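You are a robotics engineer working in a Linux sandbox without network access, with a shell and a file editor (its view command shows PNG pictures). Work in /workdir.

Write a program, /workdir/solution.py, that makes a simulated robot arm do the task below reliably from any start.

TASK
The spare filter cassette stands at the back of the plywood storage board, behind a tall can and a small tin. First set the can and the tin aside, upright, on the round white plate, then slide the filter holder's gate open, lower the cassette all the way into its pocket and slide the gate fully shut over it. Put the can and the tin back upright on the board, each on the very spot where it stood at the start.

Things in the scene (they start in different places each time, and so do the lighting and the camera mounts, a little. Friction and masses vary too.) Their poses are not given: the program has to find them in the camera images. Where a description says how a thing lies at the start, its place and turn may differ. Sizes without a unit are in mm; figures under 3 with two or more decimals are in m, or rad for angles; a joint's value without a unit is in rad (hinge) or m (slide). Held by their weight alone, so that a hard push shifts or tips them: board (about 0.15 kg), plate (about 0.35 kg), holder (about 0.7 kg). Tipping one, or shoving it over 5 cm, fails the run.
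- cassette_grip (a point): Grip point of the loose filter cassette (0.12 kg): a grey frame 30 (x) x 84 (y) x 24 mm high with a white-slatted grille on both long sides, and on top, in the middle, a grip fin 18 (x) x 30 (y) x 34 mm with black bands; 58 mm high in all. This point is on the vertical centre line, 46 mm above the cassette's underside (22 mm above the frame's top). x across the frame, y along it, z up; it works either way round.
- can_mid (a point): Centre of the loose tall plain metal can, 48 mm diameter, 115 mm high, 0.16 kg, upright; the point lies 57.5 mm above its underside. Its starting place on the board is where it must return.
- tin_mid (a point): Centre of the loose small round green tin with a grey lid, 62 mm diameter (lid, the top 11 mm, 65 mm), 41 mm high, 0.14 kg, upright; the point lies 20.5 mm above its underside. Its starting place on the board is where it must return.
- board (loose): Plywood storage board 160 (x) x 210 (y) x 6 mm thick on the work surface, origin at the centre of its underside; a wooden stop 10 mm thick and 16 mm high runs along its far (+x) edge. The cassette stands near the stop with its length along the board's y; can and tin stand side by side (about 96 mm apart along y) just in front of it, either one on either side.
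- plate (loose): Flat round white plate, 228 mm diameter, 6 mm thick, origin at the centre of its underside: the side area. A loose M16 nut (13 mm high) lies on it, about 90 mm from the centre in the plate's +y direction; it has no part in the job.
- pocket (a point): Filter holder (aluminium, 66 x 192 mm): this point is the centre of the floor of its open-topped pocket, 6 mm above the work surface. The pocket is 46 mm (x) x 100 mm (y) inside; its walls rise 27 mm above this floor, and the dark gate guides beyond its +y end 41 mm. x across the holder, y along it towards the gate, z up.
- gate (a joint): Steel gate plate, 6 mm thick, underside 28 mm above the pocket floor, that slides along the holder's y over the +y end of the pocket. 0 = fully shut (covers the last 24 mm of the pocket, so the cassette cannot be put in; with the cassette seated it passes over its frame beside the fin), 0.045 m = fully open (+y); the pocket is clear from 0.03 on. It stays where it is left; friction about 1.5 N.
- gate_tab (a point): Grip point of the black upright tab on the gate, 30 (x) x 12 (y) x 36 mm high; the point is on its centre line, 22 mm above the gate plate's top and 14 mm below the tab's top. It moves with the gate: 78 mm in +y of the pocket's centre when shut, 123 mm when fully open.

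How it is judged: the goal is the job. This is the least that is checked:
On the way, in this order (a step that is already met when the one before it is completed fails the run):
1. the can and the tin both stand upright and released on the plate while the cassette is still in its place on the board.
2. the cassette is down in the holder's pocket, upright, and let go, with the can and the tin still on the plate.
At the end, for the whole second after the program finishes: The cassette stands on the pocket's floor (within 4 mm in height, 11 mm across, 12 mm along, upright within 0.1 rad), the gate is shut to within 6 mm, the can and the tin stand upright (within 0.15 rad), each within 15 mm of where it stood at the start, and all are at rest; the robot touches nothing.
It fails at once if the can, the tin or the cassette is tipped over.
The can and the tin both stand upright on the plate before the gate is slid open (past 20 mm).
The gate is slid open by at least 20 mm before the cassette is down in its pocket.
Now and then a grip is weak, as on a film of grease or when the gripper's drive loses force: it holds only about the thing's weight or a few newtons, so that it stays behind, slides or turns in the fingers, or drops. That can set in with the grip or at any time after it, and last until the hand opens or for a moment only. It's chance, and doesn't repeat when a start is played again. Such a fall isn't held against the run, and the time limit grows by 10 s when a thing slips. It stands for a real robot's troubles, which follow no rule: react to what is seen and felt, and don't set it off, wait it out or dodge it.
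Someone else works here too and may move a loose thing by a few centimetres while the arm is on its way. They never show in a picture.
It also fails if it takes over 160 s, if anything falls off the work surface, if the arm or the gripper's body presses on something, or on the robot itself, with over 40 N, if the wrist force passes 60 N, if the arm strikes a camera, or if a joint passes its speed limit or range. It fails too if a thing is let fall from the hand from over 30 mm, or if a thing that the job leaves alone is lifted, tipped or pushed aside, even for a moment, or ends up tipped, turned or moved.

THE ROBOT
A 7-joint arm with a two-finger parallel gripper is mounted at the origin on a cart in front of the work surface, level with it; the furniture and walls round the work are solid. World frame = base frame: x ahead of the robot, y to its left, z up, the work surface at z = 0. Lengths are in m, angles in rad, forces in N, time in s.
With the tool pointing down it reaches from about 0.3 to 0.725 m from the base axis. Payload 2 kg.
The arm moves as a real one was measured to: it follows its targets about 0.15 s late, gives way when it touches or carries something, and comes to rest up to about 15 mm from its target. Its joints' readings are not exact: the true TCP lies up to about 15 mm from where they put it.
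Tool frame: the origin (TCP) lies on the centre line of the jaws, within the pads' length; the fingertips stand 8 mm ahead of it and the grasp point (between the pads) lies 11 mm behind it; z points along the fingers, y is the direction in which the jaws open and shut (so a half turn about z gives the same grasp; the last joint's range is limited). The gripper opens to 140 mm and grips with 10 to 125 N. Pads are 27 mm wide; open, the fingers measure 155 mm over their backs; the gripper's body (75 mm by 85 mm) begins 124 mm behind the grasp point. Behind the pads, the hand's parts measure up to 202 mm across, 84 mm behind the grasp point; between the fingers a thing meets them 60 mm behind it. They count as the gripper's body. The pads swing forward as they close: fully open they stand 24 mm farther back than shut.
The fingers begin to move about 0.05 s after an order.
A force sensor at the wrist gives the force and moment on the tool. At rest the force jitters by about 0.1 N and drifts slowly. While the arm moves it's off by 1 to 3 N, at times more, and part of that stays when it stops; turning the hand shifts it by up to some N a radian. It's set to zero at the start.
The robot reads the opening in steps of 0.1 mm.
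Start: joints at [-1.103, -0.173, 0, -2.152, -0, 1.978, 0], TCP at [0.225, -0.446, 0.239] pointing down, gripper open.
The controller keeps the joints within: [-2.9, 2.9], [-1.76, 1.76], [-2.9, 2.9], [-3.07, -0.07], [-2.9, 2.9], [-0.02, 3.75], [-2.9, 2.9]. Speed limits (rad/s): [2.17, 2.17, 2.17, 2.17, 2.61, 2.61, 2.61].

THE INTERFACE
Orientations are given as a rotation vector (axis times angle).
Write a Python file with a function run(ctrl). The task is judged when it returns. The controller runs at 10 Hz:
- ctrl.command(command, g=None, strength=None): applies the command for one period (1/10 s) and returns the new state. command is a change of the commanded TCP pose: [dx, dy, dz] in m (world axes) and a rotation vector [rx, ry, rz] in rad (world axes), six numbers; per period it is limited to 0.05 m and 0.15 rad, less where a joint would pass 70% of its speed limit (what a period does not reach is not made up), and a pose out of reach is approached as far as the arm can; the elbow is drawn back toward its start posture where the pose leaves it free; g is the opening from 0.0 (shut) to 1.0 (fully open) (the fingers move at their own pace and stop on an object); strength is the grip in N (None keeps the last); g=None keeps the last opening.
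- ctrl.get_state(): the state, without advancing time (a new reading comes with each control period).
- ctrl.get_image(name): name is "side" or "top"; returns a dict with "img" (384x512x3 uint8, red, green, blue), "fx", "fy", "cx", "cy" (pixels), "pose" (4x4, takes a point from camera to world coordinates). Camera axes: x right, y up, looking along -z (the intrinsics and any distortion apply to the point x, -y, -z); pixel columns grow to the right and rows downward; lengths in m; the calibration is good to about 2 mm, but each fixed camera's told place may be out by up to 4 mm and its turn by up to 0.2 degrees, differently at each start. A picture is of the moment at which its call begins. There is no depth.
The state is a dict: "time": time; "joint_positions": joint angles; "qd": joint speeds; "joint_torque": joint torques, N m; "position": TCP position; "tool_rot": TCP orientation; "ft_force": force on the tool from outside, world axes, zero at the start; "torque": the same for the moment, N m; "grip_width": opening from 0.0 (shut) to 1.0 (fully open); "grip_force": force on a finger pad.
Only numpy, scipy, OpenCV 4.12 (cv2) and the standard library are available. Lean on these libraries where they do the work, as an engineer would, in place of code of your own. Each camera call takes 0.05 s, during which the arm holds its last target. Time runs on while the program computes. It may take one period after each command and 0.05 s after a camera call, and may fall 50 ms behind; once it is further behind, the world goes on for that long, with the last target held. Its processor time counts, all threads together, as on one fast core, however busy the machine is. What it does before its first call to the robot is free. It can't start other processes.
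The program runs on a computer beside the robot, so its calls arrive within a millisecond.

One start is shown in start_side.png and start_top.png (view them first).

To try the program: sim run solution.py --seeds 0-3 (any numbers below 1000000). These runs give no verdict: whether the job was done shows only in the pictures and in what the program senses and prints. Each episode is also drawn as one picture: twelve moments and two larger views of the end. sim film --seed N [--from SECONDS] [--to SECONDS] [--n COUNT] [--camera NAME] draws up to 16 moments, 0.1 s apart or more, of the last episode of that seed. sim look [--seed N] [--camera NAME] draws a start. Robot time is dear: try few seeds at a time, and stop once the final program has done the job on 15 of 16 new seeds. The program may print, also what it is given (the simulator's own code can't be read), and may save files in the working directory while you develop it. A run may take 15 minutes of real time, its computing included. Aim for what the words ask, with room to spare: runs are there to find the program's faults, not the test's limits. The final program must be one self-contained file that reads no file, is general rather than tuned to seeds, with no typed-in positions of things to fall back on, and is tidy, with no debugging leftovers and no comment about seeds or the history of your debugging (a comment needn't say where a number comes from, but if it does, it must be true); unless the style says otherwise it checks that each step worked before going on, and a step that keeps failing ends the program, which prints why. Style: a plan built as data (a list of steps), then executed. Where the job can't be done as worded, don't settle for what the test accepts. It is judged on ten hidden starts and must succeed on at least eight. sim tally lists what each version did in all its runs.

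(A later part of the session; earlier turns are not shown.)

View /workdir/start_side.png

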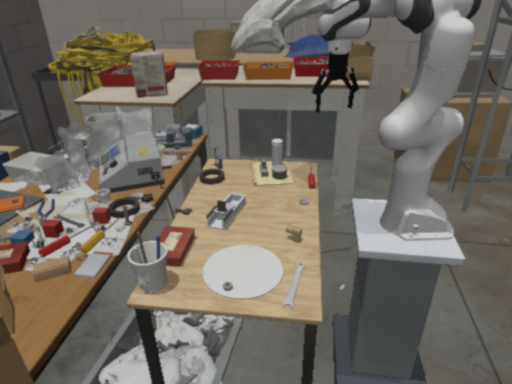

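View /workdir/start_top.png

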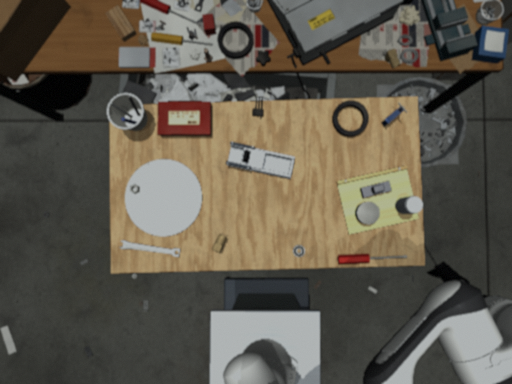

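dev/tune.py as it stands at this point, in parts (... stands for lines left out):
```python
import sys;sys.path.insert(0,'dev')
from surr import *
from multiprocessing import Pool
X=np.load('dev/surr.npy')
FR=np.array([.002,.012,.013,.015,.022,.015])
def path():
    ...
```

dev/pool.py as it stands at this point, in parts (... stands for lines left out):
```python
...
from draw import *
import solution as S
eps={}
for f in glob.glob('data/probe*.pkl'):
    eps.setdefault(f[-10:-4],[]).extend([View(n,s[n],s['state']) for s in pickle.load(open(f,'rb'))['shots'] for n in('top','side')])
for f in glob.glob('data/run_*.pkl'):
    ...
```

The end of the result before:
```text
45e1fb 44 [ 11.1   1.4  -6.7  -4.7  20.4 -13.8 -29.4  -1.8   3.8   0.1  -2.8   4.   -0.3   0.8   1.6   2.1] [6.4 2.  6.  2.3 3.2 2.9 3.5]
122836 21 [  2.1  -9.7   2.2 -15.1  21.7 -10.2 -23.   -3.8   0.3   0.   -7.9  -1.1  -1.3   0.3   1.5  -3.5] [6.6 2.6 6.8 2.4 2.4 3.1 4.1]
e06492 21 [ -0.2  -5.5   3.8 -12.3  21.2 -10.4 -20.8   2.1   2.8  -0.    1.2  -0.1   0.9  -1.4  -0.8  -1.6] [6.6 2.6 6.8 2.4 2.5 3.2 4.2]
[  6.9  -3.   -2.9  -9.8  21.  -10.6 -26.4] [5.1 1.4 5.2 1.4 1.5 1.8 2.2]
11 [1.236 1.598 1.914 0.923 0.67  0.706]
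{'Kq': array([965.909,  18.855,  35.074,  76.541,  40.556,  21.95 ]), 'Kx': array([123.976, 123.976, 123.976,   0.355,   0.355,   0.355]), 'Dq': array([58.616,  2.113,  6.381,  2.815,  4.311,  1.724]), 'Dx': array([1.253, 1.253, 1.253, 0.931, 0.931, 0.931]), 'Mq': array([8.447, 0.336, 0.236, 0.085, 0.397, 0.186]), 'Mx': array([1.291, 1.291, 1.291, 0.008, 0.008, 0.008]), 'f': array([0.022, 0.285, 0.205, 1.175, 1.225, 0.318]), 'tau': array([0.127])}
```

```bash
cd /workdir; cat > dev/tune.py <<'E'
import sys;sys.path.insert(0,'dev')
from surr import *
from multiprocessing import Pool
X=np.load('dev/surr.npy')
FR=np.array([.0,.012,.013,.015,.022,.015])
def path():
    W=[((.46,-.3,.15),0,.3),((.46,-.3,.07),0,.07),((.46,-.3,.095),0,.07),((.46,-.3,.16),0,.22),((.44,.3,.16),.3,.22),((.44,.3,.08),.3,.07),((.44,.3,.07),.3,.02),((.44,.3,.15),.3,.2),((.58,0,.11),0,.3),((.58,0,.06),0,.07),((.58,.045,.06),0,.025),((.58,.045,.11),0,.2),((.55,-.3,.10),-.2,.3),((.55,-.3,.03),-.2,.07),((.55,-.3,.055),-.2,.07)]
    q=Q0;p0,R0,_=pj(q);r0=R.from_matrix(R0);out=[]
    for k,(p,yaw,v) in enumerate(W):
        p=np.array(p);r=R.from_euler('z',yaw)*R.from_euler('x',np.pi);rv=(r*r0.inv()).as_rotvec();L=np.linalg.norm(p-p0)
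        n=int(max(L/v,np.linalg.norm(rv)/0.8,2.2*L**.5)*10)+1
        for i in range(1,n+(1 if k in(2,3) else 7)):
            t=min(i/n,1);t=t*t*(3-2*t);q=ik(p0+(p-p0)*t,(R.from_rotvec(rv*t)*r0).as_rotvec(),q)
            out.append((q,pj(q)[2],(1. if i>=n+3 else 0) , L<.1))
        p0,r0=p,r
    return out
PATH=path()
def sim(C,scale=1,verbose=False,X=X):
    n=len(C);x=X.copy();x[24:30]+=np.log(scale);P=unpack(np.tile(x,(n,1)));z=np.tile(Q0,(n,1));st=(z,0*z,z)
    a,w,kp,ki,kpt,kit,kpr,kr,lead=[C[:,i:i+1] for i in range(9)]
    refs=[Q0]*4;f=0*z;I=0*z;cost=np.zeros(n);Es=[];Ls=[]
    for qr,J,rest,slowmove in PATH:
        B=np.eye(6);c,s=np.cos(qr[0]),np.sin(qr[0]);B[:2,:2]=[[c,s],[-s,c]];J=B@J
        e=.3*refs[-2]+.7*refs[-3]-st[0]
        v=qr-refs[-1];slow=np.linalg.norm(J@(qr-refs[-3])*[1,1,1,.3,.3,.3])<.05
        f=np.clip(f+v/w,-1,1)
        if not np.any(abs(v)>1e-6): f=f*lead
        ec=e@J.T*slow
        I=I*(1 if slow else .7)+ec*np.c_[ki,kit,ki,kr,kr,kr]
        st=advance(P,st,qr+(I+ec*np.c_[kp,kpt,kp,kpr,kpr,kpr])@np.linalg.inv(J).T+a*FR*f,J,.1);refs.append(qr)
        E=(st[0]-qr)@J.T*1e3
        cost+=rest*((E**2)*[1,1,.5,.01,.01,.01]).sum(1)
        if slowmove: l=((((st[0]-.3*refs[-2]-.7*refs[-3])@J.T*1e3)[:,:2])**2).sum(1);cost+=.4*l;Ls.append(l[0]**.5)
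        if rest: Es.append(np.linalg.norm(E[0,:3]))
    if verbose: print(np.round(Es,1).reshape(-1,4).T,'lat max',np.max(Ls))
    return cost
def both(C): return sim(C,.8)+sim(C,1.2)
if __name__=='__main__':
    rng=np.random.default_rng(0);m=np.array([.4,.003,.4,.18,.0,.15,.2,.1,.9]);s=np.array([.3,.002,.3,.1,.2,.1,.3,.1,.1])
    with Pool(4) as p:
        for it in range(14):
            C=m+s*rng.normal(size=(160,9));C[:,1]=np.abs(C[:,1])+2e-4;C[:,8]=np.minimum(C[:,8],1)
            c=np.concatenate(p.map(both,np.split(C,4)));b=C[np.argsort(c)[:20]];m,s=b.mean(0),b.std(0)*1.2
    print(np.sort(c)[0].round(),m.round(4).tolist())
    for c in(m,[0,1,.7,.18,.7,.18,.7,.1,1],[0,1,.7,.18,0,.15,.3,.1,1]): print(sim(np.array([c]),1,True))
E
OMP_NUM_THREADS=1 python3 dev/tune.py
cat > dev/fing.py <<'E'
import sys;sys.path.insert(0,'dev')
from draw import *
import solution as S
from multiprocessing import Pool
P=dict(pw=27.,pt=6.5,p0=0.,bt=11.,bz=41.,jy=6.7,jz=71.5,hy=18.,hz=-6.,kl=28.5,ka=.7,hw=21.,it=9.5,iw=27.,ot=10.,ow=21.,ht=12.,he=3.)
def parts(gap,P):
    globals().update(P)
    swing, pad, tip = finger_swing(gap), gap / 2 / MM, fingertip_lead(gap) / MM
    joint = np.array([pad + jy, tip - jz]);pivot = joint - 100 * np.array([np.sin(swing), np.cos(swing)]);heel = joint + (hy, hz)
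    knuckle = pivot + (18, -6.5) + kl * np.array([np.cos(swing - ka), -np.sin(swing - ka)])
    finger = [box((-pw/2, pw/2), (pad+p0, pad + pt), (tip - 65, tip)),box((-pw/2, pw/2), (pad+p0, pad + bt), (tip - 65, tip - bz)),bar(joint - (4.7, 0), heel + (he, 0), ht, hw),bar(pivot, joint, it, iw), bar(knuckle, heel, ot, ow)]
    return finger + [part * (1, -1, 1) for part in finger]
eps=[[View(n,s[n],s['state']) for s in pickle.load(open(f,'rb'))['shots'] for n in('top','side')] for f in glob.glob('data/probe*.pkl')]
def refit():
    S.finger_parts=lambda g:parts(g,P);D=[]
    for V in eps:
        cal=Calibration();cal.errors[:7]=np.array([3,-3,1,-10,20,-10,-24])*1e-3;Scene(cal).survey(*V[:2])
        ok=[v for v in V[2:] if cal.sight_fingers(v)]
        D+=[(v,cal.camera(v),cal.tool(v.q),v.arm_mask(cal.camera(v))) for v in ok]
    return D
def job(a):
    t=[]
    for v,cam,T,m in D:
        p,n=cam.outline(parts(v.gap,{**P,a[0]:a[1]}),T);u=cam.project(transform(T,p));k=sample(m,u)==0;t.append(v.edges(u[k],n[k],True)[1].mean())
    return np.mean(t)
for r in range(3):
    D=refit()
    for k in P:
        s=.05 if k=='ka' else 1.;c=[P[k]+s*j for j in(0,-2,-1,1,2,-.5,.5)]
        with Pool(4) as p: q=p.map(job,[(k,x) for x in c])
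        P[k]=c[int(np.argmax(q))]
    print(max(q),P)
E
OMP_NUM_THREADS=1 python3 dev/fing.py
```

```text
909.0 [0.2036, 0.0051, 1.2127, 0.0489, 0.4472, 0.0357, 1.2091, 0.3065, 0.4049]
[[1.  1.8 2.5 0.6 0.9 1.1 1.8 1.8 1.8 1.9 5.  2.3 1.6]
 [1.2 1.6 2.5 1.5 0.5 1.6 1.5 0.7 1.8 2.1 2.8 2.4 2.1]
 [0.8 1.2 2.5 0.9 0.5 1.6 1.  0.7 1.7 3.8 1.5 1.8 1.7]
 [0.5 0.9 2.5 0.7 0.5 1.6 1.7 0.7 1.7 2.8 1.6 1.  1.4]] lat max 6.7614603622257325
[499.263]
[[2.2 0.8 2.7 0.6 1.1 1.5 3.5 1.9 0.7 3.6 4.5 2.  6. ]
 [2.1 0.9 2.8 0.2 1.  2.2 2.2 1.3 0.7 2.6 2.8 1.2 2.2]
 [1.4 0.8 2.7 0.1 1.  2.2 1.6 0.5 0.7 2.7 2.2 0.8 0.7]
 [1.5 0.7 2.8 0.1 1.  1.9 1.7 0.8 0.7 1.9 2.5 0.6 1. ]] lat max 10.03612859457662
[667.995]
[[1.8 0.4 3.  0.5 1.  1.4 2.3 1.8 1.1 3.9 2.7 1.6 6.9]
 [1.7 0.6 3.  0.2 1.  2.3 3.4 1.3 1.1 2.2 4.  1.3 2.7]
 [1.8 0.5 2.8 0.2 1.  3.5 3.2 0.9 1.  2.6 3.8 1.1 2. ]
 [1.3 0.5 2.6 0.1 1.  3.3 2.2 1.4 1.  2.9 2.8 1.1 2.5]] lat max 10.137410332626757
[743.834]
0.7299139395737441 {'pw': 25.0, 'pt': 7.5, 'p0': 0.5, 'bt': 11.5, 'bz': 40.0, 'jy': 7.2, 'jz': 71.0, 'hy': 18.0, 'hz': -6.0, 'kl': 28.0, 'ka': 0.7, 'hw': 19.0, 'it': 9.5, 'iw': 25.0, 'ot': 10.0, 'ow': 23.0, 'ht': 10.0, 'he': 3.5}
0.7402266905265369 {'pw': 24.5, 'pt': 7.0, 'p0': 0.5, 'bt': 11.5, 'bz': 38.0, 'jy': 7.2, 'jz': 71.0, 'hy': 18.0, 'hz': -5.5, 'kl': 28.0, 'ka': 0.75, 'hw': 17.0, 'it': 9.5, 'iw': 24.0, 'ot': 10.5, 'ow': 23.0, 'ht': 9.5, 'he': 3.5}
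0.7432755414379693 {'pw': 24.5, 'pt': 7.0, 'p0': 0.5, 'bt': 11.5, 'bz': 37.0, 'jy': 7.2, 'jz': 70.5, 'hy': 18.0, 'hz': -5.5, 'kl': 29.0, 'ka': 0.775, 'hw': 16.5, 'it': 9.5, 'iw': 24.0, 'ot': 10.5, 'ow': 23.0, 'ht': 8.5, 'he': 3.5}
```

```bash
cd /workdir; python3 - <<'E'
s=open('dev/tune.py').read()
s=s.replace("a,w,kp,ki,kpt,kit,kpr,kr,lead=[C[:,i:i+1] for i in range(9)]","a2,a4,a6,w,kp,ki,kpr,kr,kt=[C[:,i:i+1] for i in range(9)];kpt=0*w+.1;kit=0*w+.15;lead=1;a=np.c_[0*w,a2,a4,0*w,a6,0*w]")
s=s.replace("m=np.array([.4,.003,.4,.18,.0,.15,.2,.1,.9]);s=np.array([.3,.002,.3,.1,.2,.1,.3,.1,.1])","m=np.array([.4,.4,.7,.003,.5,.15,.3,.1,.1]);s=np.array([.3,.3,.3,.002,.3,.1,.3,.1,.1])")
s=s.replace("C[:,1]=np.abs(C[:,1])+2e-4;C[:,8]=np.minimum(C[:,8],1)","C[:,3]=np.abs(C[:,3])+2e-4;C[:,4]=np.minimum(C[:,4],.8);C[:,6]=np.clip(C[:,6],0,.6)")
s=s.replace("np.c_[ki,kit,ki,kr,kr,kr]","np.c_[ki,kit,ki,kr,kr,kr]").replace("(m,[0,1,.7,.18,.7,.18,.7,.1,1],[0,1,.7,.18,0,.15,.3,.1,1])","(m,[0,0,0,1,.8,.15,.5,.12,0])")
open('dev/tune.py','w').write(s)
E
OMP_NUM_THREADS=1 python3 dev/tune.py
```

```text
438.0 [0.2181, 0.1743, 0.7544, 0.0021, 0.7971, 0.0186, 0.2826, 0.1338, -0.1909]
[[2.1 1.  2.3 0.4 0.2 1.3 2.8 1.9 1.2 3.7 2.4 0.3 3. ]
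 [2.6 1.  2.2 0.4 0.2 1.2 3.3 1.  1.1 1.8 3.2 0.3 2.4]
 [2.5 0.8 1.7 0.4 0.2 0.7 2.9 0.5 1.  2.7 2.8 0.2 1.5]
 [2.3 0.7 1.2 0.4 0.2 0.6 2.5 0.7 0.8 2.  1.7 0.2 0.8]] lat max 2.9345855913066483
[182.731]
[[1.6 0.4 2.8 0.6 1.2 0.5 2.4 2.  1.1 4.3 3.2 2.5 7. ]
 [1.8 0.4 2.8 0.3 1.2 2.4 3.2 1.2 1.1 2.  3.8 2.1 2.5]
 [1.7 0.4 2.6 0.3 1.2 3.4 2.7 0.7 1.1 3.  3.3 1.6 1.4]
 [1.  0.4 2.4 0.3 1.2 3.4 1.6 1.3 1.  3.6 2.4 1.2 2. ]] lat max 9.752658413717983
[699.351]
```

```bash
cd /workdir; python3 - <<'E'
s=open('solution.py').read()
def rep(a,b):
    global s
    assert s.count(a)==1,(s.count(a),a); s=s.replace(a,b)
a=s.index("    joint = np.array([pad + 6.7");b=s.index("    return finger + [part")
s=s[:a]+'''    joint = np.array([pad + 7.2, tip - 70.5])
    pivot = joint - 100 * np.array([np.sin(swing), np.cos(swing)])
    heel = joint + (18, -5.5)
    knuckle = pivot + (18, -6.5) + 29 * np.array([np.cos(swing - 0.77), -np.sin(swing - 0.77)])
    finger = [box((-12.3, 12.3), (pad + 0.5, pad + 7), (tip - 65, tip)),
              box((-12.3, 12.3), (pad + 0.5, pad + 11.5), (tip - 65, tip - 38)),
              bar(joint - (4.7, 0), heel + (3.5, 0), 9, 17),
              bar(pivot, joint, 9.5, 24), bar(knuckle, heel, 10.5, 23)]
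'''+s[b:]
rep('"""Convex solids of both fingers in the tool frame."""','"""Convex solids that look like both fingers, in the tool frame."""')
rep('''def finger_swing(gap):''','''def tool_jacobian(q):
    tip = tool_frame(q)[:3, 3]
    return np.array([np.r_[np.cross(link[:3, 2], tip - link[:3, 3]), link[:3, 2]]
                     for link in link_frames(q)]).T


def finger_swing(gap):''')
rep('''    PRIOR = np.array([0.01] * 7''','''    USUAL_OFFSETS = np.array([3, -3, 1, -10, 20, -10, -24]) * 1e-3     # measured on this arm
    PRIOR = np.array([0.01] * 7''')
rep("self.errors = np.zeros(len(self.PRIOR))","self.errors = np.r_[self.USUAL_OFFSETS, np.zeros(9)]")
rep('''        for other, other_pose in self.poses.items():
            if view.name == "top":
                in_front = SHAPES[other].height > SHAPES[name].height and other == "can"
            else:
                in_front = distance(other_pose, frame(camera.place)) < distance(pose, frame(camera.place))
            if in_front and other not in (name, "plate", "holder"):
                solids += [transform(other_pose, part) for part in SHAPES[other].parts]
''','''        for other, other_pose in self.poses.items():
            parts = [transform(other_pose, part) for part in SHAPES[other].parts]
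            if view.name == "top":
                in_front = other == "can"
            else:
                ranges = [np.linalg.norm((point - camera.place)[:2])
                          for point in (parts[0].mean(0), pose[:3, 3])]
                in_front = other != "plate" and ranges[0] < ranges[1]
            if in_front and other != name and (name, other) != ("tab", "holder"):
                solids += parts
''')
rep("freedoms.append((ALONG_Z, 0, 0.003))","freedoms.append((ALONG_Z, DECK, DECK))")
rep('"tab": Grasp(0.012, 0.024, 0.044, 15)','"tab": Grasp(0.012, 0.031, 0.044, 25)')
s=s[:s.index("# ---------------------------------------------------------------- arm")]
s+='''# ---------------------------------------------------------------- arm

class Arm:
    """Moves the tool in the calibrated frame, with feedback against the joints' friction."""
    PERIOD = 0.1
    TURN_SPEED = 0.8
    # Gains outward from the base, round the base, upward, and for the three turns
    PROPORTIONAL = np.array([0.8, 0.1, 0.8, 0.3, 0.3, 0.3])
    INTEGRAL = np.array([0.08, 0.15, 0.08, 0.13, 0.13, 0.13])
    INTEGRAL_LIMIT = np.array([0.015, 0.015, 0.035, 0.04, 0.04, 0.04])
    FRICTION_LEAD = np.array([0, 0.003, 0, 0.003, 0, 0.016, 0])    # rad, in the sense of motion
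    PRESS_GAIN = 0.0004     # m per period for each newton short of the wanted press
    COLLISION = 14.0

    def __init__(self, ctrl, calibration):
        self.ctrl, self.calibration = ctrl, calibration
        self.state = ctrl.get_state()
        self.commanded = tool_frame(self.state["joint_positions"])
        self.integral = np.zeros(6)
        self.senses = np.zeros(7)   # the way each joint last moved, from -1 to 1
        self.references = deque([self.pose] * 3, maxlen=3)
        self.least_gap = None       # while a thing is held: the gap below which it is gone

    @property
    def pose(self):
        return self.calibration.tool(self.state["joint_positions"])

    @property
    def reference(self):
        return self.references[-1]

    @property
    def gap(self):
        return self.state["grip_width"] * GRIPPER_SPAN

    @property
    def force(self):
        return np.array(self.state["ft_force"])

    @property
    def side_force(self):
        """Horizontal force on the fingertips, from the wrist moment, which is the less noisy."""
        return np.cross(UP, self.state["torque"]) * -1 / TOOL_LENGTH

    @property
    def lost_grip(self):
        return self.least_gap is not None and self.gap < self.least_gap

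    def tick(self, reference, gap=None, strength=None, support=None):
        """One control period. With support given, the height yields so as to feel that force."""
        q, pose = self.state["joint_positions"], self.pose
        oldest, older, last = self.references
        axes = np.kron(np.eye(2), upright((0, 0, 0), np.arctan2(pose[1, 3], pose[0, 3]))[:3, :3])
        slow = np.linalg.norm(difference(reference, oldest) * (1, 1, 1, 0.3, 0.3, 0.3)) < 0.05
        error = slow * (0.7 * difference(oldest, pose) + 0.3 * difference(older, pose)) @ axes
        if support is not None:
            error[2] = 0
            self.integral[2] += self.PRESS_GAIN * (self.force[2] - support)
        self.integral = np.clip(self.integral * (1 if slow else 0.7) + self.INTEGRAL * error,
                                -self.INTEGRAL_LIMIT, self.INTEGRAL_LIMIT)
        jacobian = tool_jacobian(q)
        joint_steps = np.linalg.pinv(jacobian) @ difference(reference, last)
        self.senses = np.clip(self.senses + joint_steps / 0.002, -1, 1)
        target = displaced(reference, difference(tool_frame(q), pose)
                           + axes @ (self.integral + self.PROPORTIONAL * error)
                           + jacobian @ (self.FRICTION_LEAD * self.senses))
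        self.state = self.ctrl.command(difference(target, self.commanded), strength=strength,
                                       g=None if gap is None else gap / GRIPPER_SPAN)
        self.commanded = target
        self.references.append(reference)

    def stay(self):
        """Give up the rest of the motion and hold the present pose."""
        self.references.extend([self.pose] * 3)

    def check_grip(self):
        if self.lost_grip:
            self.stay()
            raise Setback("it slipped from the fingers")

    def move(self, goal, speed, gap=None, limit=COLLISION):
        """Straight, smooth move at this mean speed; stops at a knock or if the load is lost."""
        start, rest_force = self.reference, self.force
        change = difference(goal, start)
        length, turn = np.linalg.norm(change[:3]), np.linalg.norm(change[3:])
        duration = max(length / speed, turn / self.TURN_SPEED, 2.2 * np.sqrt(length), self.PERIOD)
        for t in np.linspace(0, 1, int(np.ceil(duration / self.PERIOD)) + 1)[1:]:
            self.tick(displaced(start, change * t * t * (3 - 2 * t)), gap)
            self.check_grip()
            if np.linalg.norm(self.force - rest_force) > limit:
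                self.stay()
                raise Setback("the hand met an obstacle")

    def settle(self, tolerance):
        """Wait until the tool has come to rest at its reference, or as near as it gets."""
        for _ in range(8):
            before = self.pose
            self.tick(self.reference)
            self.check_grip()
            if (np.linalg.norm(difference(self.reference, self.pose)[:3]) < tolerance
                    and np.linalg.norm(difference(before, self.pose)[:3]) < 0.0012):
                break

    def touch_down(self, depth, speed=0.025, resistance=3.0):
        """Creep down by at most depth, until something carries the load."""
        start, rest_force = self.reference, self.force
        steps = int(np.ceil(depth / speed / self.PERIOD))
        for step in range(1, steps + 4):
            self.tick(frame(-UP * depth * min(step / steps, 1)) @ start)
            self.check_grip()
            if self.force[2] - rest_force[2] > resistance:
                break
        self.stay()

    def push_to_stop(self, direction, length, support, speed=0.025):
        """Bear down until the support force is felt, then slide until the drag rises."""
        start, rest_integral = self.reference, self.integral[2]
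        try:
            for _ in range(20):
                self.tick(start, support=support)
                if self.force[2] > support - 2.0:
                    break
            else:
                raise Setback("the hand finds nothing to bear down on")
            steps, drags = int(np.ceil(length / speed / self.PERIOD)), []
            for step in range(1, steps + 4):
                self.tick(frame(direction * length * min(step / steps, 1)) @ start, support=support)
                drags.append(-self.side_force @ direction)
                if len(drags) > 5 and drags[-1] > np.median(drags[3:]) + 1.3:
                    break
        finally:
            self.integral[2] = rest_integral
            self.stay()

    def close(self, grasp):
        """Close gently on a thing. True if it has the expected width."""
        for gap in np.r_[grasp.width + np.array([0.016, 0.009, 0.004, 0.0, -0.005]), 0, 0]:
            self.tick(self.reference, max(gap, 0), grasp.strength)
        gripped = abs(self.gap - grasp.width) < 0.006
        self.least_gap = grasp.width - 0.008 if gripped else None
        return gripped

    def open(self, gap):
        self.least_gap = None
        for _ in range(10):
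            self.tick(self.reference, gap)
            if self.gap > gap - 0.004:
                break


# ---------------------------------------------------------------- skills

def distance_to_route(point, a, b):
    """Horizontal distance of a point from the straight route between a and b."""
    along, offset = (b - a)[:2], (point - a)[:2]
    return np.linalg.norm(offset - along * np.clip(offset @ along / (along @ along + 1e-9), 0, 1))


class Job:
    """The skills and checks that the plan's steps are made of."""
    FAST, CARRY, NEAR = 0.30, 0.22, 0.07    # mean speeds
    CLUTTER = 0.040     # height allowed for the odds and ends on the table
    HEADROOM = 0.030
    SEARCH = 0.057      # how far a thing may have been moved unseen
    GATE_PRESS = 11.0   # without it the holder slides on the table about as easily as its gate

    def __init__(self, ctrl):
        self.ctrl = ctrl
        self.calibration = Calibration()
        self.arm = Arm(ctrl, self.calibration)
        self.scene = Scene(self.calibration)
        self.start_pose = self.arm.pose
        self.views = []         # the latest pictures, until the hand changes the scene
        self.homes = {}         # where the things stood at the start
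        self.plate_spots = {}   # places for the can and the tin, relative to the plate
        self.gate = 0.0         # how far the gate was last seen to be open
        self.held = None        # name of the thing in the hand
        self.grip = None        # its pose in the tool frame
        self.firm_grip = None   # the same when it was picked up
        self.astray = set()     # things that must be sought before they are relied on

    # ----- seeing

    def look(self):
        self.views = [View(camera, self.ctrl.get_image(camera), self.arm.state)
                      for camera in ("top", "side")]

    def sight_fingers(self):
        """Refine the calibration from the latest pictures. True if both showed the fingers."""
        seen = [self.calibration.sight_fingers(view) for view in self.views[::-1]]
        self.arm.stay()
        return all(seen)

    def in_place(self, name):
        """Whether the latest pictures show the thing where it is believed to be.

        A good view from the top updates the belief. The side view alone judges depth less
        well, so it only confirms.
        """
        believed = self.scene.poses[name]

        def agrees(fit):
            shift = np.abs(difference(fit.pose, believed))
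            return shift[0] < 0.004 and shift[1] < (0.004 if fit.from_top else 0.008) and shift[5] < 0.12

        best = self.scene.find(self.views, name, believed, self.SEARCH)
        if best.from_top and best.quality > GOOD_FIT:
            self.scene.poses[name] = best.pose
            return agrees(best)
        near = best if agrees(best) else self.scene.find(self.views, name, believed, 0.003)
        return agrees(near) and near.quality > max(FAIR_FIT, best.quality - 0.05)

    def step_aside(self, pose, onward):
        """Take the arm out of both cameras' view of a place, toward the onward pose, and look."""
        here, there = self.arm.reference[1, 3], pose[1, 3]
        if abs(here - there) < 0.3:
            sides = [y for y in (there - 0.33, there + 0.33) if abs(y) < 0.43]
            y = min(sides, key=lambda y: abs(y - here) + abs(y - onward[1, 3]))
            height = 0.2 if y > there and not self.held else 0.0
            self.travel(hand_pose((0.45, y, height), yaw_of(self.arm.reference)))
            self.arm.settle(0.01)
        self.look()

    def measure(self, name, onward=None):
        """Measure a thing from the top, stepping aside unless the latest pictures will do."""
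        believed, fell = self.scene.poses[name], name in self.astray

        def seen():
            fit = self.scene.find(self.views, name, believed, self.SEARCH * (1.6 if fell else 1), fell)
            return fit.pose if fit.from_top and fit.quality > GOOD_FIT else None

        pose = seen() if self.views and not fell else None
        if pose is None:
            self.step_aside(believed, self.homes.get(onward, believed))
            pose = seen()
        if pose is None:
            raise Setback(f"the {name} is not to be seen standing upright")
        self.scene.poses[name] = pose
        self.astray.discard(name)

    def measure_gate(self, onward=None):
        self.measure("holder", onward)
        gate = self.scene.gate(self.views[:1])
        if gate is None:
            self.step_aside(gate_tab(self.scene.poses["holder"], self.gate), self.arm.reference)
            gate = self.scene.gate(self.views)
        if gate is None:
            raise Setback("the gate's tab is not to be seen")
        self.gate = gate

    def measure_grip(self):
        """See from the side how the held thing sits in the fingers."""
        tool, side = self.arm.pose, self.views[1:]
        across, jaw, down = (np.r_[axis, 0, 0, 0] for axis in tool[:3, :3].T)
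        slack = GRASPS[self.held].depth / 2
        near = self.scene.fit(side, self.held, tool @ self.grip,
                              [(across, 0.004, 0.002), (down, 0.002, 0.002)])
        slid = self.scene.fit(side, self.held, displaced(tool @ self.firm_grip, down * slack),
                              [(across, 0.021, 0.003), (down, slack + 0.003, 0.003),
                               (np.roll(jaw, 3), 0.3, 0.1)])
        best = slid if slid.quality > near.quality + 0.15 else near
        if best.quality > GOOD_FIT:
            self.grip = np.linalg.inv(tool) @ best.pose

    # ----- moving about

    def travel(self, goal, gap=None):
        """Rise clear of all that stands along the way, and go to the goal or a point above it."""
        start = self.arm.reference
        tops = [self.CLUTTER] + [
            pose[2, 3] + SHAPES[name].height for name, pose in self.scene.poses.items()
            if name != self.held
            and distance_to_route(pose[:3, 3], start[:3, 3], goal[:3, 3]) < SHAPES[name].radius + 0.07]
        hanging = self.grip[2, 3] if self.held else fingertip_lead(0)
        clear = max(tops) + self.HEADROOM + hanging
        speed = self.CARRY if self.held else self.FAST
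        if clear > start[2, 3] + 0.003:
            self.arm.move(at_height(start, clear), speed)
        self.arm.move(at_height(goal, max(clear, goal[2, 3])), speed, gap)

    def free_yaw(self, name, pose):
        """Yaw for gripping a thing at this pose that keeps the fingers clear of its neighbours."""
        if not SHAPES[name].round:
            return yaw_of(pose)
        grasp = GRASPS[name]
        tips = pose[2, 3] + SHAPES[name].height - grasp.depth
        solids = [transform(other_pose, part) for other, other_pose in self.scene.poses.items()
                  if other != name for part in SHAPES[other].parts]
        hulls = [cv2.convexHull(solid[:, :2].astype(np.float32)) for solid in solids
                 if solid[:, 2].max() > tips - 0.005]
        fingers = grid((-0.014, 0, 0.014), np.array([-1, 1]) * (grasp.opening / 2 + 0.011), (0,))

        def merit(yaw):
            room = [-cv2.pointPolygonTest(hull, tuple(point[:2]), True) for hull in hulls
                    for point in transform(upright(pose[:3, 3], yaw), fingers)]
            return min(room + [0.018]) - 0.004 * abs(yaw)

        return max(span(1.5, 0.15), key=merit)

    def take_hold(self, name, pose_of, anchor):
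        """Grip a thing from above, first making sure that its anchor has not been moved."""
        grasp = GRASPS[name]
        for _ in range(3):
            yaw = self.free_yaw(name, pose_of())
            above = frame((grasp.depth + 0.035) * UP) @ grasp_pose(name, pose_of(), yaw)
            self.travel(above, grasp.opening)
            self.arm.move(above, self.FAST, grasp.opening)
            self.arm.settle(0.005)
            self.look()
            self.sight_fingers()
            if self.in_place(anchor):
                break
            print(f"The {anchor} is not seen where it was; looking again.")
            self.measure(anchor)
        else:
            raise Setback(f"the {anchor} cannot be pinned down")
        self.views = []
        self.arm.move(grasp_pose(name, pose_of(), yaw), self.NEAR, limit=6.0)
        self.arm.settle(0.002)
        if not self.arm.close(grasp):
            raise Setback(f"the fingers closed to {self.arm.gap / MM:.0f} mm, not on the {name}")

    def let_go(self, name):
        """Open the hand and lift it off the thing."""
        self.held, self.views = None, []
        self.arm.open(GRASPS[name].opening)
        self.arm.move(frame((GRASPS[name].depth + self.HEADROOM + 0.01) * UP) @ self.arm.reference,
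                      self.CARRY)

    # ----- fetching and placing

    def pick_up(self, name):
        self.take_hold(name, lambda: self.scene.poses[name], name)
        inside = np.linalg.inv(self.arm.pose) @ self.scene.poses[name]
        self.grip = self.firm_grip = frame(inside[:3, 3] * (1, 0, 1)) @ POINT_DOWN
        self.held = name
        self.arm.move(frame(0.025 * UP) @ self.arm.reference, self.NEAR)

    def destination(self, name, place):
        """Pose at which a thing is to stand."""
        if place == "holder":
            return frame(DECK * UP) @ self.scene.poses["holder"]
        if place == "plate":
            position = self.scene.poses["plate"][:3, 3] + self.plate_spots[name]
        else:
            position = self.homes[name][:3, 3]
        return upright(position, self.free_yaw(name, frame(position)))

    def arrived(self, name, place):
        pose, wanted = self.scene.poses[name], self.destination(name, place)
        if place == "holder":
            offset = np.linalg.inv(wanted) @ pose
            return np.abs(offset[:2, 3]).max() < 0.010 and abs(yaw_of(offset)) < 0.22
        return distance(pose, wanted) < (0.018 if place == "plate" else 0.007)

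    def set_down(self, name, place):
        def tool_goal(rise=0.0):
            return frame(rise * UP) @ self.destination(name, place) @ np.linalg.inv(self.grip)

        for _ in range(3):
            self.travel(tool_goal())
            self.arm.settle(0.005)
            self.look()
            if place == "board" or self.in_place(place):
                break
            print(f"The {place} is not seen where it was; looking again.")
            self.measure(place)
        else:
            raise Setback(f"the {place} cannot be pinned down")
        self.measure_grip()

        approach = 0.036 if place == "holder" else 0.012
        self.arm.move(tool_goal(approach), self.NEAR, limit=6.0)
        self.arm.settle(0.002)
        self.arm.touch_down(approach + 0.007)
        reached = self.arm.pose @ self.grip
        if place == "holder" and reached[2, 3] > DECK + 0.012:
            raise Setback("the cassette did not go down into the pocket")
        self.scene.poses[name] = upright((*reached[:2, 3], DECK), yaw_of(reached))
        self.let_go(name)

    def recover(self):
        """After a setback, get the hand free and above the things, and look."""
        if self.held and self.arm.lost_grip:
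            fallen = self.arm.pose @ self.grip
            self.scene.poses[self.held] = upright((*fallen[:2, 3], DECK), yaw_of(fallen))
            self.astray.add(self.held)
            self.held = None
        if not self.held:
            self.arm.open(min(max(self.arm.gap + 0.025, 0.044), GRIPPER_SPAN))
        here = self.arm.reference
        self.arm.move(at_height(here, max(here[2, 3], 0.15)), self.CARRY, limit=np.inf)
        self.arm.settle(0.01)
        self.look()

    # ----- steps

    def survey(self):
        self.look()
        self.scene.survey(*self.views)
        self.homes = dict(self.scene.poses)
        self.measure_gate()
        bearing = self.scene.nut_direction(self.views[0])
        to_nut = np.array([np.cos(bearing), np.sin(bearing), 0])
        middle, across = DECK * UP - 0.012 * to_nut, np.cross(to_nut, UP)
        layouts = [{"can": middle + side * 0.058 * across, "tin": middle - side * 0.048 * across}
                   for side in (1, -1)]
        plate, tin = self.homes["plate"][:3, 3], self.homes["tin"][:3, 3]
        self.plate_spots = max(layouts, key=lambda spots: distance_to_route(
            plate + spots["can"], tin, plate + spots["tin"]))

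    def show_hand(self, side):
        """Hold the open hand, above everything, where both cameras see a finger."""
        for x, y in ((0.44, 0.29), (0.40, 0.32), (0.48, 0.33)):
            self.arm.move(hand_pose((x, side * y, 0.17), -np.pi / 2), self.FAST, GRIPPER_SPAN)
            self.arm.settle(0.01)
            self.look()
            if self.sight_fingers():
                return
        raise Setback("the fingers are not seen by both cameras")

    def put(self, name, place, onward=None):
        """Bring a thing to its spot unless it is there, and see that it stands there."""
        if self.held != name:
            if name in self.astray:
                self.measure(name)
            else:
                self.in_place(name)
            if not self.arrived(name, place):
                self.pick_up(name)
        if self.held:
            self.set_down(name, place)
        self.measure(name, onward)
        if place == "holder":
            self.measure_gate()
        if not self.arrived(name, place):
            raise Setback(f"the {name} is not on its spot")

    def slide_gate(self, target, tolerance, onward=None):
        """Slide the gate to one of its stops unless it is there, and see that it is."""
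        if abs(self.gate - target) > tolerance:
            self.in_place("holder")
            rest_force = self.arm.force
            self.take_hold("tab", lambda: gate_tab(self.scene.poses["holder"], self.gate), "holder")
            direction = self.scene.poses["holder"][:3, 1] * np.sign(target - self.gate)
            self.arm.push_to_stop(direction, abs(target - self.gate) + 0.007,
                                  rest_force[2] + self.GATE_PRESS)
            self.let_go("tab")
        self.measure_gate(onward)
        print("gate", self.gate)
        if abs(self.gate - target) > tolerance:
            raise Setback(f"the gate stands {self.gate / MM:.0f} mm open")

    def withdraw(self):
        self.travel(self.start_pose)
        self.arm.settle(0.01)
        self.look()


# ---------------------------------------------------------------- plan

# Each action checks its own result and raises a Setback if it is wrong. An action whose
# result already holds only checks, so the last three steps move nothing as a rule.
Step = namedtuple("Step", "title action args")
PLAN = [
    Step("find the things", Job.survey, ()),
    Step("calibrate the hand on the right", Job.show_hand, (-1,)),
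    Step("calibrate the hand on the left", Job.show_hand, (1,)),
    Step("set the can on the plate", Job.put, ("can", "plate", "tin")),
    Step("set the tin on the plate", Job.put, ("tin", "plate", "holder")),
    Step("slide the gate open", Job.slide_gate, (GATE_TRAVEL, 0.007, "cassette")),
    Step("lower the cassette into the pocket", Job.put, ("cassette", "holder")),
    Step("slide the gate shut", Job.slide_gate, (0.0, 0.004, "plate")),
    Step("put the tin back", Job.put, ("tin", "board", "plate")),
    Step("put the can back", Job.put, ("can", "board")),
    Step("withdraw the arm", Job.withdraw, ()),
    Step("make sure of the gate", Job.slide_gate, (0.0, 0.004)),
    Step("make sure of the tin", Job.put, ("tin", "board")),
    Step("make sure of the can", Job.put, ("can", "board")),
]
ATTEMPTS = 4


def execute(job, step):
    """Try one step until it works. False if it keeps failing."""
    for attempt in range(ATTEMPTS):
        try:
            if attempt:
                job.recover()
            step.action(job, *step.args)
            print(f"{job.arm.state['time']:5.1f} s  done: {step.title}")
            return True
        except Setback as setback:
            reason = str(setback)
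            print(f"{job.arm.state['time']:5.1f} s  setback ({step.title}): {reason}")
    print(f"Stopping: could not {step.title} in {ATTEMPTS} attempts; last, {reason}.")
    return False


def run(ctrl):
    job = Job(ctrl)
    if all(execute(job, step) for step in PLAN):
        print("The job is done.")
'''
rep("GOOD_FIT = 0.45","GOOD_FIT, FAIR_FIT = 0.45, 0.3")
rep("np.cross(UP, self.state[\"torque\"]) * -1 / TOOL_LENGTH","np.cross(UP, self.state[\"torque\"]) / TOOL_LENGTH")
open('solution.py','w').write(s)
E
python3 -c "
import numpy as np
F=np.array([1,2,0]);T=np.cross([0,0,-.34],F);print(np.cross([0,0,1],T)/.34)"
time sim run dev/rec.py --seeds 1; python3 dev/show.py 45e1fb
```

View /workdir/pics/a.png

```text
[ 1.  2. -0.]
seed 1: ran (100.84 s, 3.44 s of it while the program computed)
  peaks (forces smoothed over 0.04 s; joint_speed as a share of its limit): {'wrist_N': 14.12, 'joint_speed': 0.47}
  printed:
      0.0 s  done: find the things
      2.9 s  done: calibrate the hand on the right
      5.4 s  done: calibrate the hand on the left
     20.3 s  done: set the can on the plate
     34.5 s  done: set the tin on the plate
    gate 0.0414125068664388
     43.9 s  done: slide the gate open
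     57.2 s  done: lower the cassette into the pocket
    gate -0.0031937690997975166
     68.1 s  done: slide the gate shut
     81.9 s  done: put the tin back
     96.9 s  done: put the can back
     99.0 s  done: withdraw the arm
    gate -0.0032283576289568877
     99.0 s  done: make sure of the gate
     99.0 s  done: make sure of the tin
     99.0 s  done: make sure of the can
    The job is done.
    rec 45e1fb
seed 1 drawn, picture: /workdir/pics/film_22_1.png
1 run
  5.4 can      q0.77 top0 [-0.   2.2  0. ] [0. 0. 0.] [412.3 269.1   6. ] find/in_place/put
  7.7 can      q0.62 top0 [-0.3  3.7  0. ] [0. 0. 0.] [412.1 270.6   6. ] find/in_place/take_hold
 14.9 plate    q0.86 top0 [ 0.4 -0.2  0. ] [0. 0. 0.] [ 525.7 -319.     0. ] find/in_place/set_down
 14.9 can      q0.34 top0 [ 3.  -0.   0.5] [0. 0. 0.] [ 588.6 -330.1  103.4] measure_grip/set_down/put
 14.9 can      q0.33 top0 [  2.9   0.1 -10.4] [0.  0.3 0. ] [ 588.5 -329.5   63.6] measure_grip/set_down/put
 20.3 can      q0.55 top1 [2.  0.5 0. ] [0. 0. 0.] [ 584.5 -333.8    6. ] find/seen/measure
 20.3 tin      q0.65 top1 [0.1 0.3 0. ] [0. 0. 0.] [425.7 360.7   6. ] find/in_place/put
 22.7 tin      q0.53 top0 [ 0.4 -0.8  0. ] [0. 0. 0.] [426.1 359.9   6. ] find/in_place/take_hold
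 29.4 plate    q0.83 top0 [ 0.1 -0.2  0. ] [0. 0. 0.] [ 525.4 -319.     0. ] find/in_place/set_down
 29.4 tin      q0.14 top0 [0.3 0.  2.6] [0. 0. 0.] [ 476.8 -324.9  105.3] measure_grip/set_down/put
 29.4 tin      q0.27 top0 [ -0.9  -0.  -15.7] [ 0.   2.1 -0. ] [ 475.4 -324.9   71. ] measure_grip/set_down/put
 34.5 tin      q0.66 top1 [1.5 2.7 0. ] [0. 0. 0.] [ 479.6 -322.7    6. ] find/seen/measure
 34.5 holder   q0.78 top0 [-0.6 -0.3  0. ] [ 0.   0.  -0.5] [589.7 -23.1   0. ] find/in_place/slide_gate
 36.6 holder   q0.81 top0 [0.1 0.6 0. ] [ 0.   0.  -0.7] [590.3 -22.3   0. ] find/in_place/take_hold
 43.9 holder   q0.79 top1 [0.7 1.5 0. ] [0.  0.  0.6] [591.  -21.4   0. ] find/seen/measure
 43.9 tab      q0.80 top1 [-0.6 18.9  0. ] [0. 0. 0.] [586.2  97.9  40. ] gate/measure_gate/slide_gate
 43.9 cassette q0.80 top0 [0.2 1.3 0. ] [0.  0.  0.7] [483.8 310.8   6. ] find/in_place/put
 45.7 cassette q0.72 top0 [-0.3  1.4  0. ] [0.  0.  2.5] [483.3 310.9   6. ] find/in_place/take_hold
 51.0 holder   q0.81 top0 [0.9 1.1 0. ] [0.  0.  0.4] [591.9 -20.2   0. ] find/in_place/set_down
 51.0 cassette q0.73 top0 [2.7 0.1 1.8] [0. 0. 0.] [592.3 -19.9 107.1] measure_grip/set_down/put
 51.0 cassette q0.74 top0 [ 3.7  0.3 14.6] [ 0.4 -9.7  0.1] [593.3 -19.9 106.9] measure_grip/set_down/put
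 57.2 cassette q0.65 top1 [-2.8  3.3  0. ] [ 0.   0.  -0.9] [588.1 -16.5   6. ] find/seen/measure
 57.2 holder   q0.79 top1 [ 0. -0.  0.] [0. 0. 0.] [591.  -21.4   0. ] find/seen/measure
 57.2 tab      q0.82 top1 [-0.6 18.9  0. ] [0. 0. 0.] [586.2  97.9  40. ] gate/measure_gate/put
 57.2 holder   q0.79 top1 [-0. -0.  0.] [ 0.  0. -0.] [591.  -21.4   0. ] find/in_place/slide_gate
 59.9 holder   q0.85 top0 [ 0.1 -0.2  0. ] [ 0.   0.  -0.4] [591.1 -21.6   0. ] find/in_place/take_hold
 68.1 holder   q0.78 top1 [ 3.  -2.3  0. ] [0.  0.  0.2] [594.  -23.7   0. ] find/seen/measure
 68.1 tab      q0.61 top1 [  1.1 -25.7   0. ] [0. 0. 0.] [590.7  51.   40. ] gate/measure_gate/slide_gate
 68.1 tin      q0.47 top0 [-0.3  5.3  0. ] [0. 0. 0.] [ 479.3 -317.4    6. ] find/in_place/put
 69.7 tin      q0.46 top0 [-3.3 16.4  0. ] [0. 0. 0.] [ 476.3 -306.3    6. ] find/in_place/take_hold
 69.7 tin      q0.45 top0 [-0.7  2.1  0. ] [0. 0. 0.] [ 478.9 -320.6    6. ] find/in_place/take_hold
 76.3 tin      q0.54 top0 [ 1.5  0.  -0.3] [0. 0. 0.] [426.5 357.2 102.5] measure_grip/set_down/put
 76.3 tin      q0.55 top0 [ 2.3 -0.  15.6] [-0.  -2.5 -0. ] [427.2 357.2 102.5] measure_grip/set_down/put
 81.9 tin      q0.66 top1 [-1.3  0.5  0. ] [0. 0. 0.] [425.3 358.7   6. ] find/seen/measure
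 81.9 can      q0.54 top1 [ 0.  -0.1  0. ] [0. 0. 0.] [ 584.5 -333.9    6. ] find/in_place/put
 84.4 can      q0.39 top0 [-0.1 -0.   0. ] [0. 0. 0.] [ 584.4 -333.9    6. ] find/in_place/take_hold
 91.3 can      q0.76 top0 [-0.4 -0.   3.9] [0. 0. 0.] [407.4 266.8 108.2] measure_grip/set_down/put
 91.3 can      q0.74 top0 [-0.2 -0.  32.9] [0.  0.4 0. ] [407.2 266.8 108.2] measure_grip/set_down/put
 96.9 can      q0.74 top1 [-0.3 -0.2  0. ] [0. 0. 0.] [413.5 266.8   6. ] find/seen/measure
 99.0 holder   q0.78 top1 [0. 0. 0.] [0. 0. 0.] [594.  -23.7   0. ] find/seen/measure
 99.0 tab      q0.60 top1 [  1.2 -25.7   0. ] [0. 0. 0.] [590.8  51.   40. ] gate/measure_gate/slide_gate
 99.0 tin      q0.64 top1 [-0.1 -0.1  0. ] [0. 0. 0.] [425.2 358.6   6. ] find/in_place/put
 99.0 tin      q0.64 top1 [0. 0. 0.] [0. 0. 0.] [425.2 358.6   6. ] find/seen/measure
 99.0 can      q0.74 top1 [-0.  0.  0.] [0. 0. 0.] [413.4 266.9   6. ] find/in_place/put
 99.0 can      q0.74 top1 [-0.  0.  0.] [0. 0. 0.] [413.4 266.9   6. ] find/seen/measure

real	4m16.652s
user	0m0.051s
sys	0m0.008s
```

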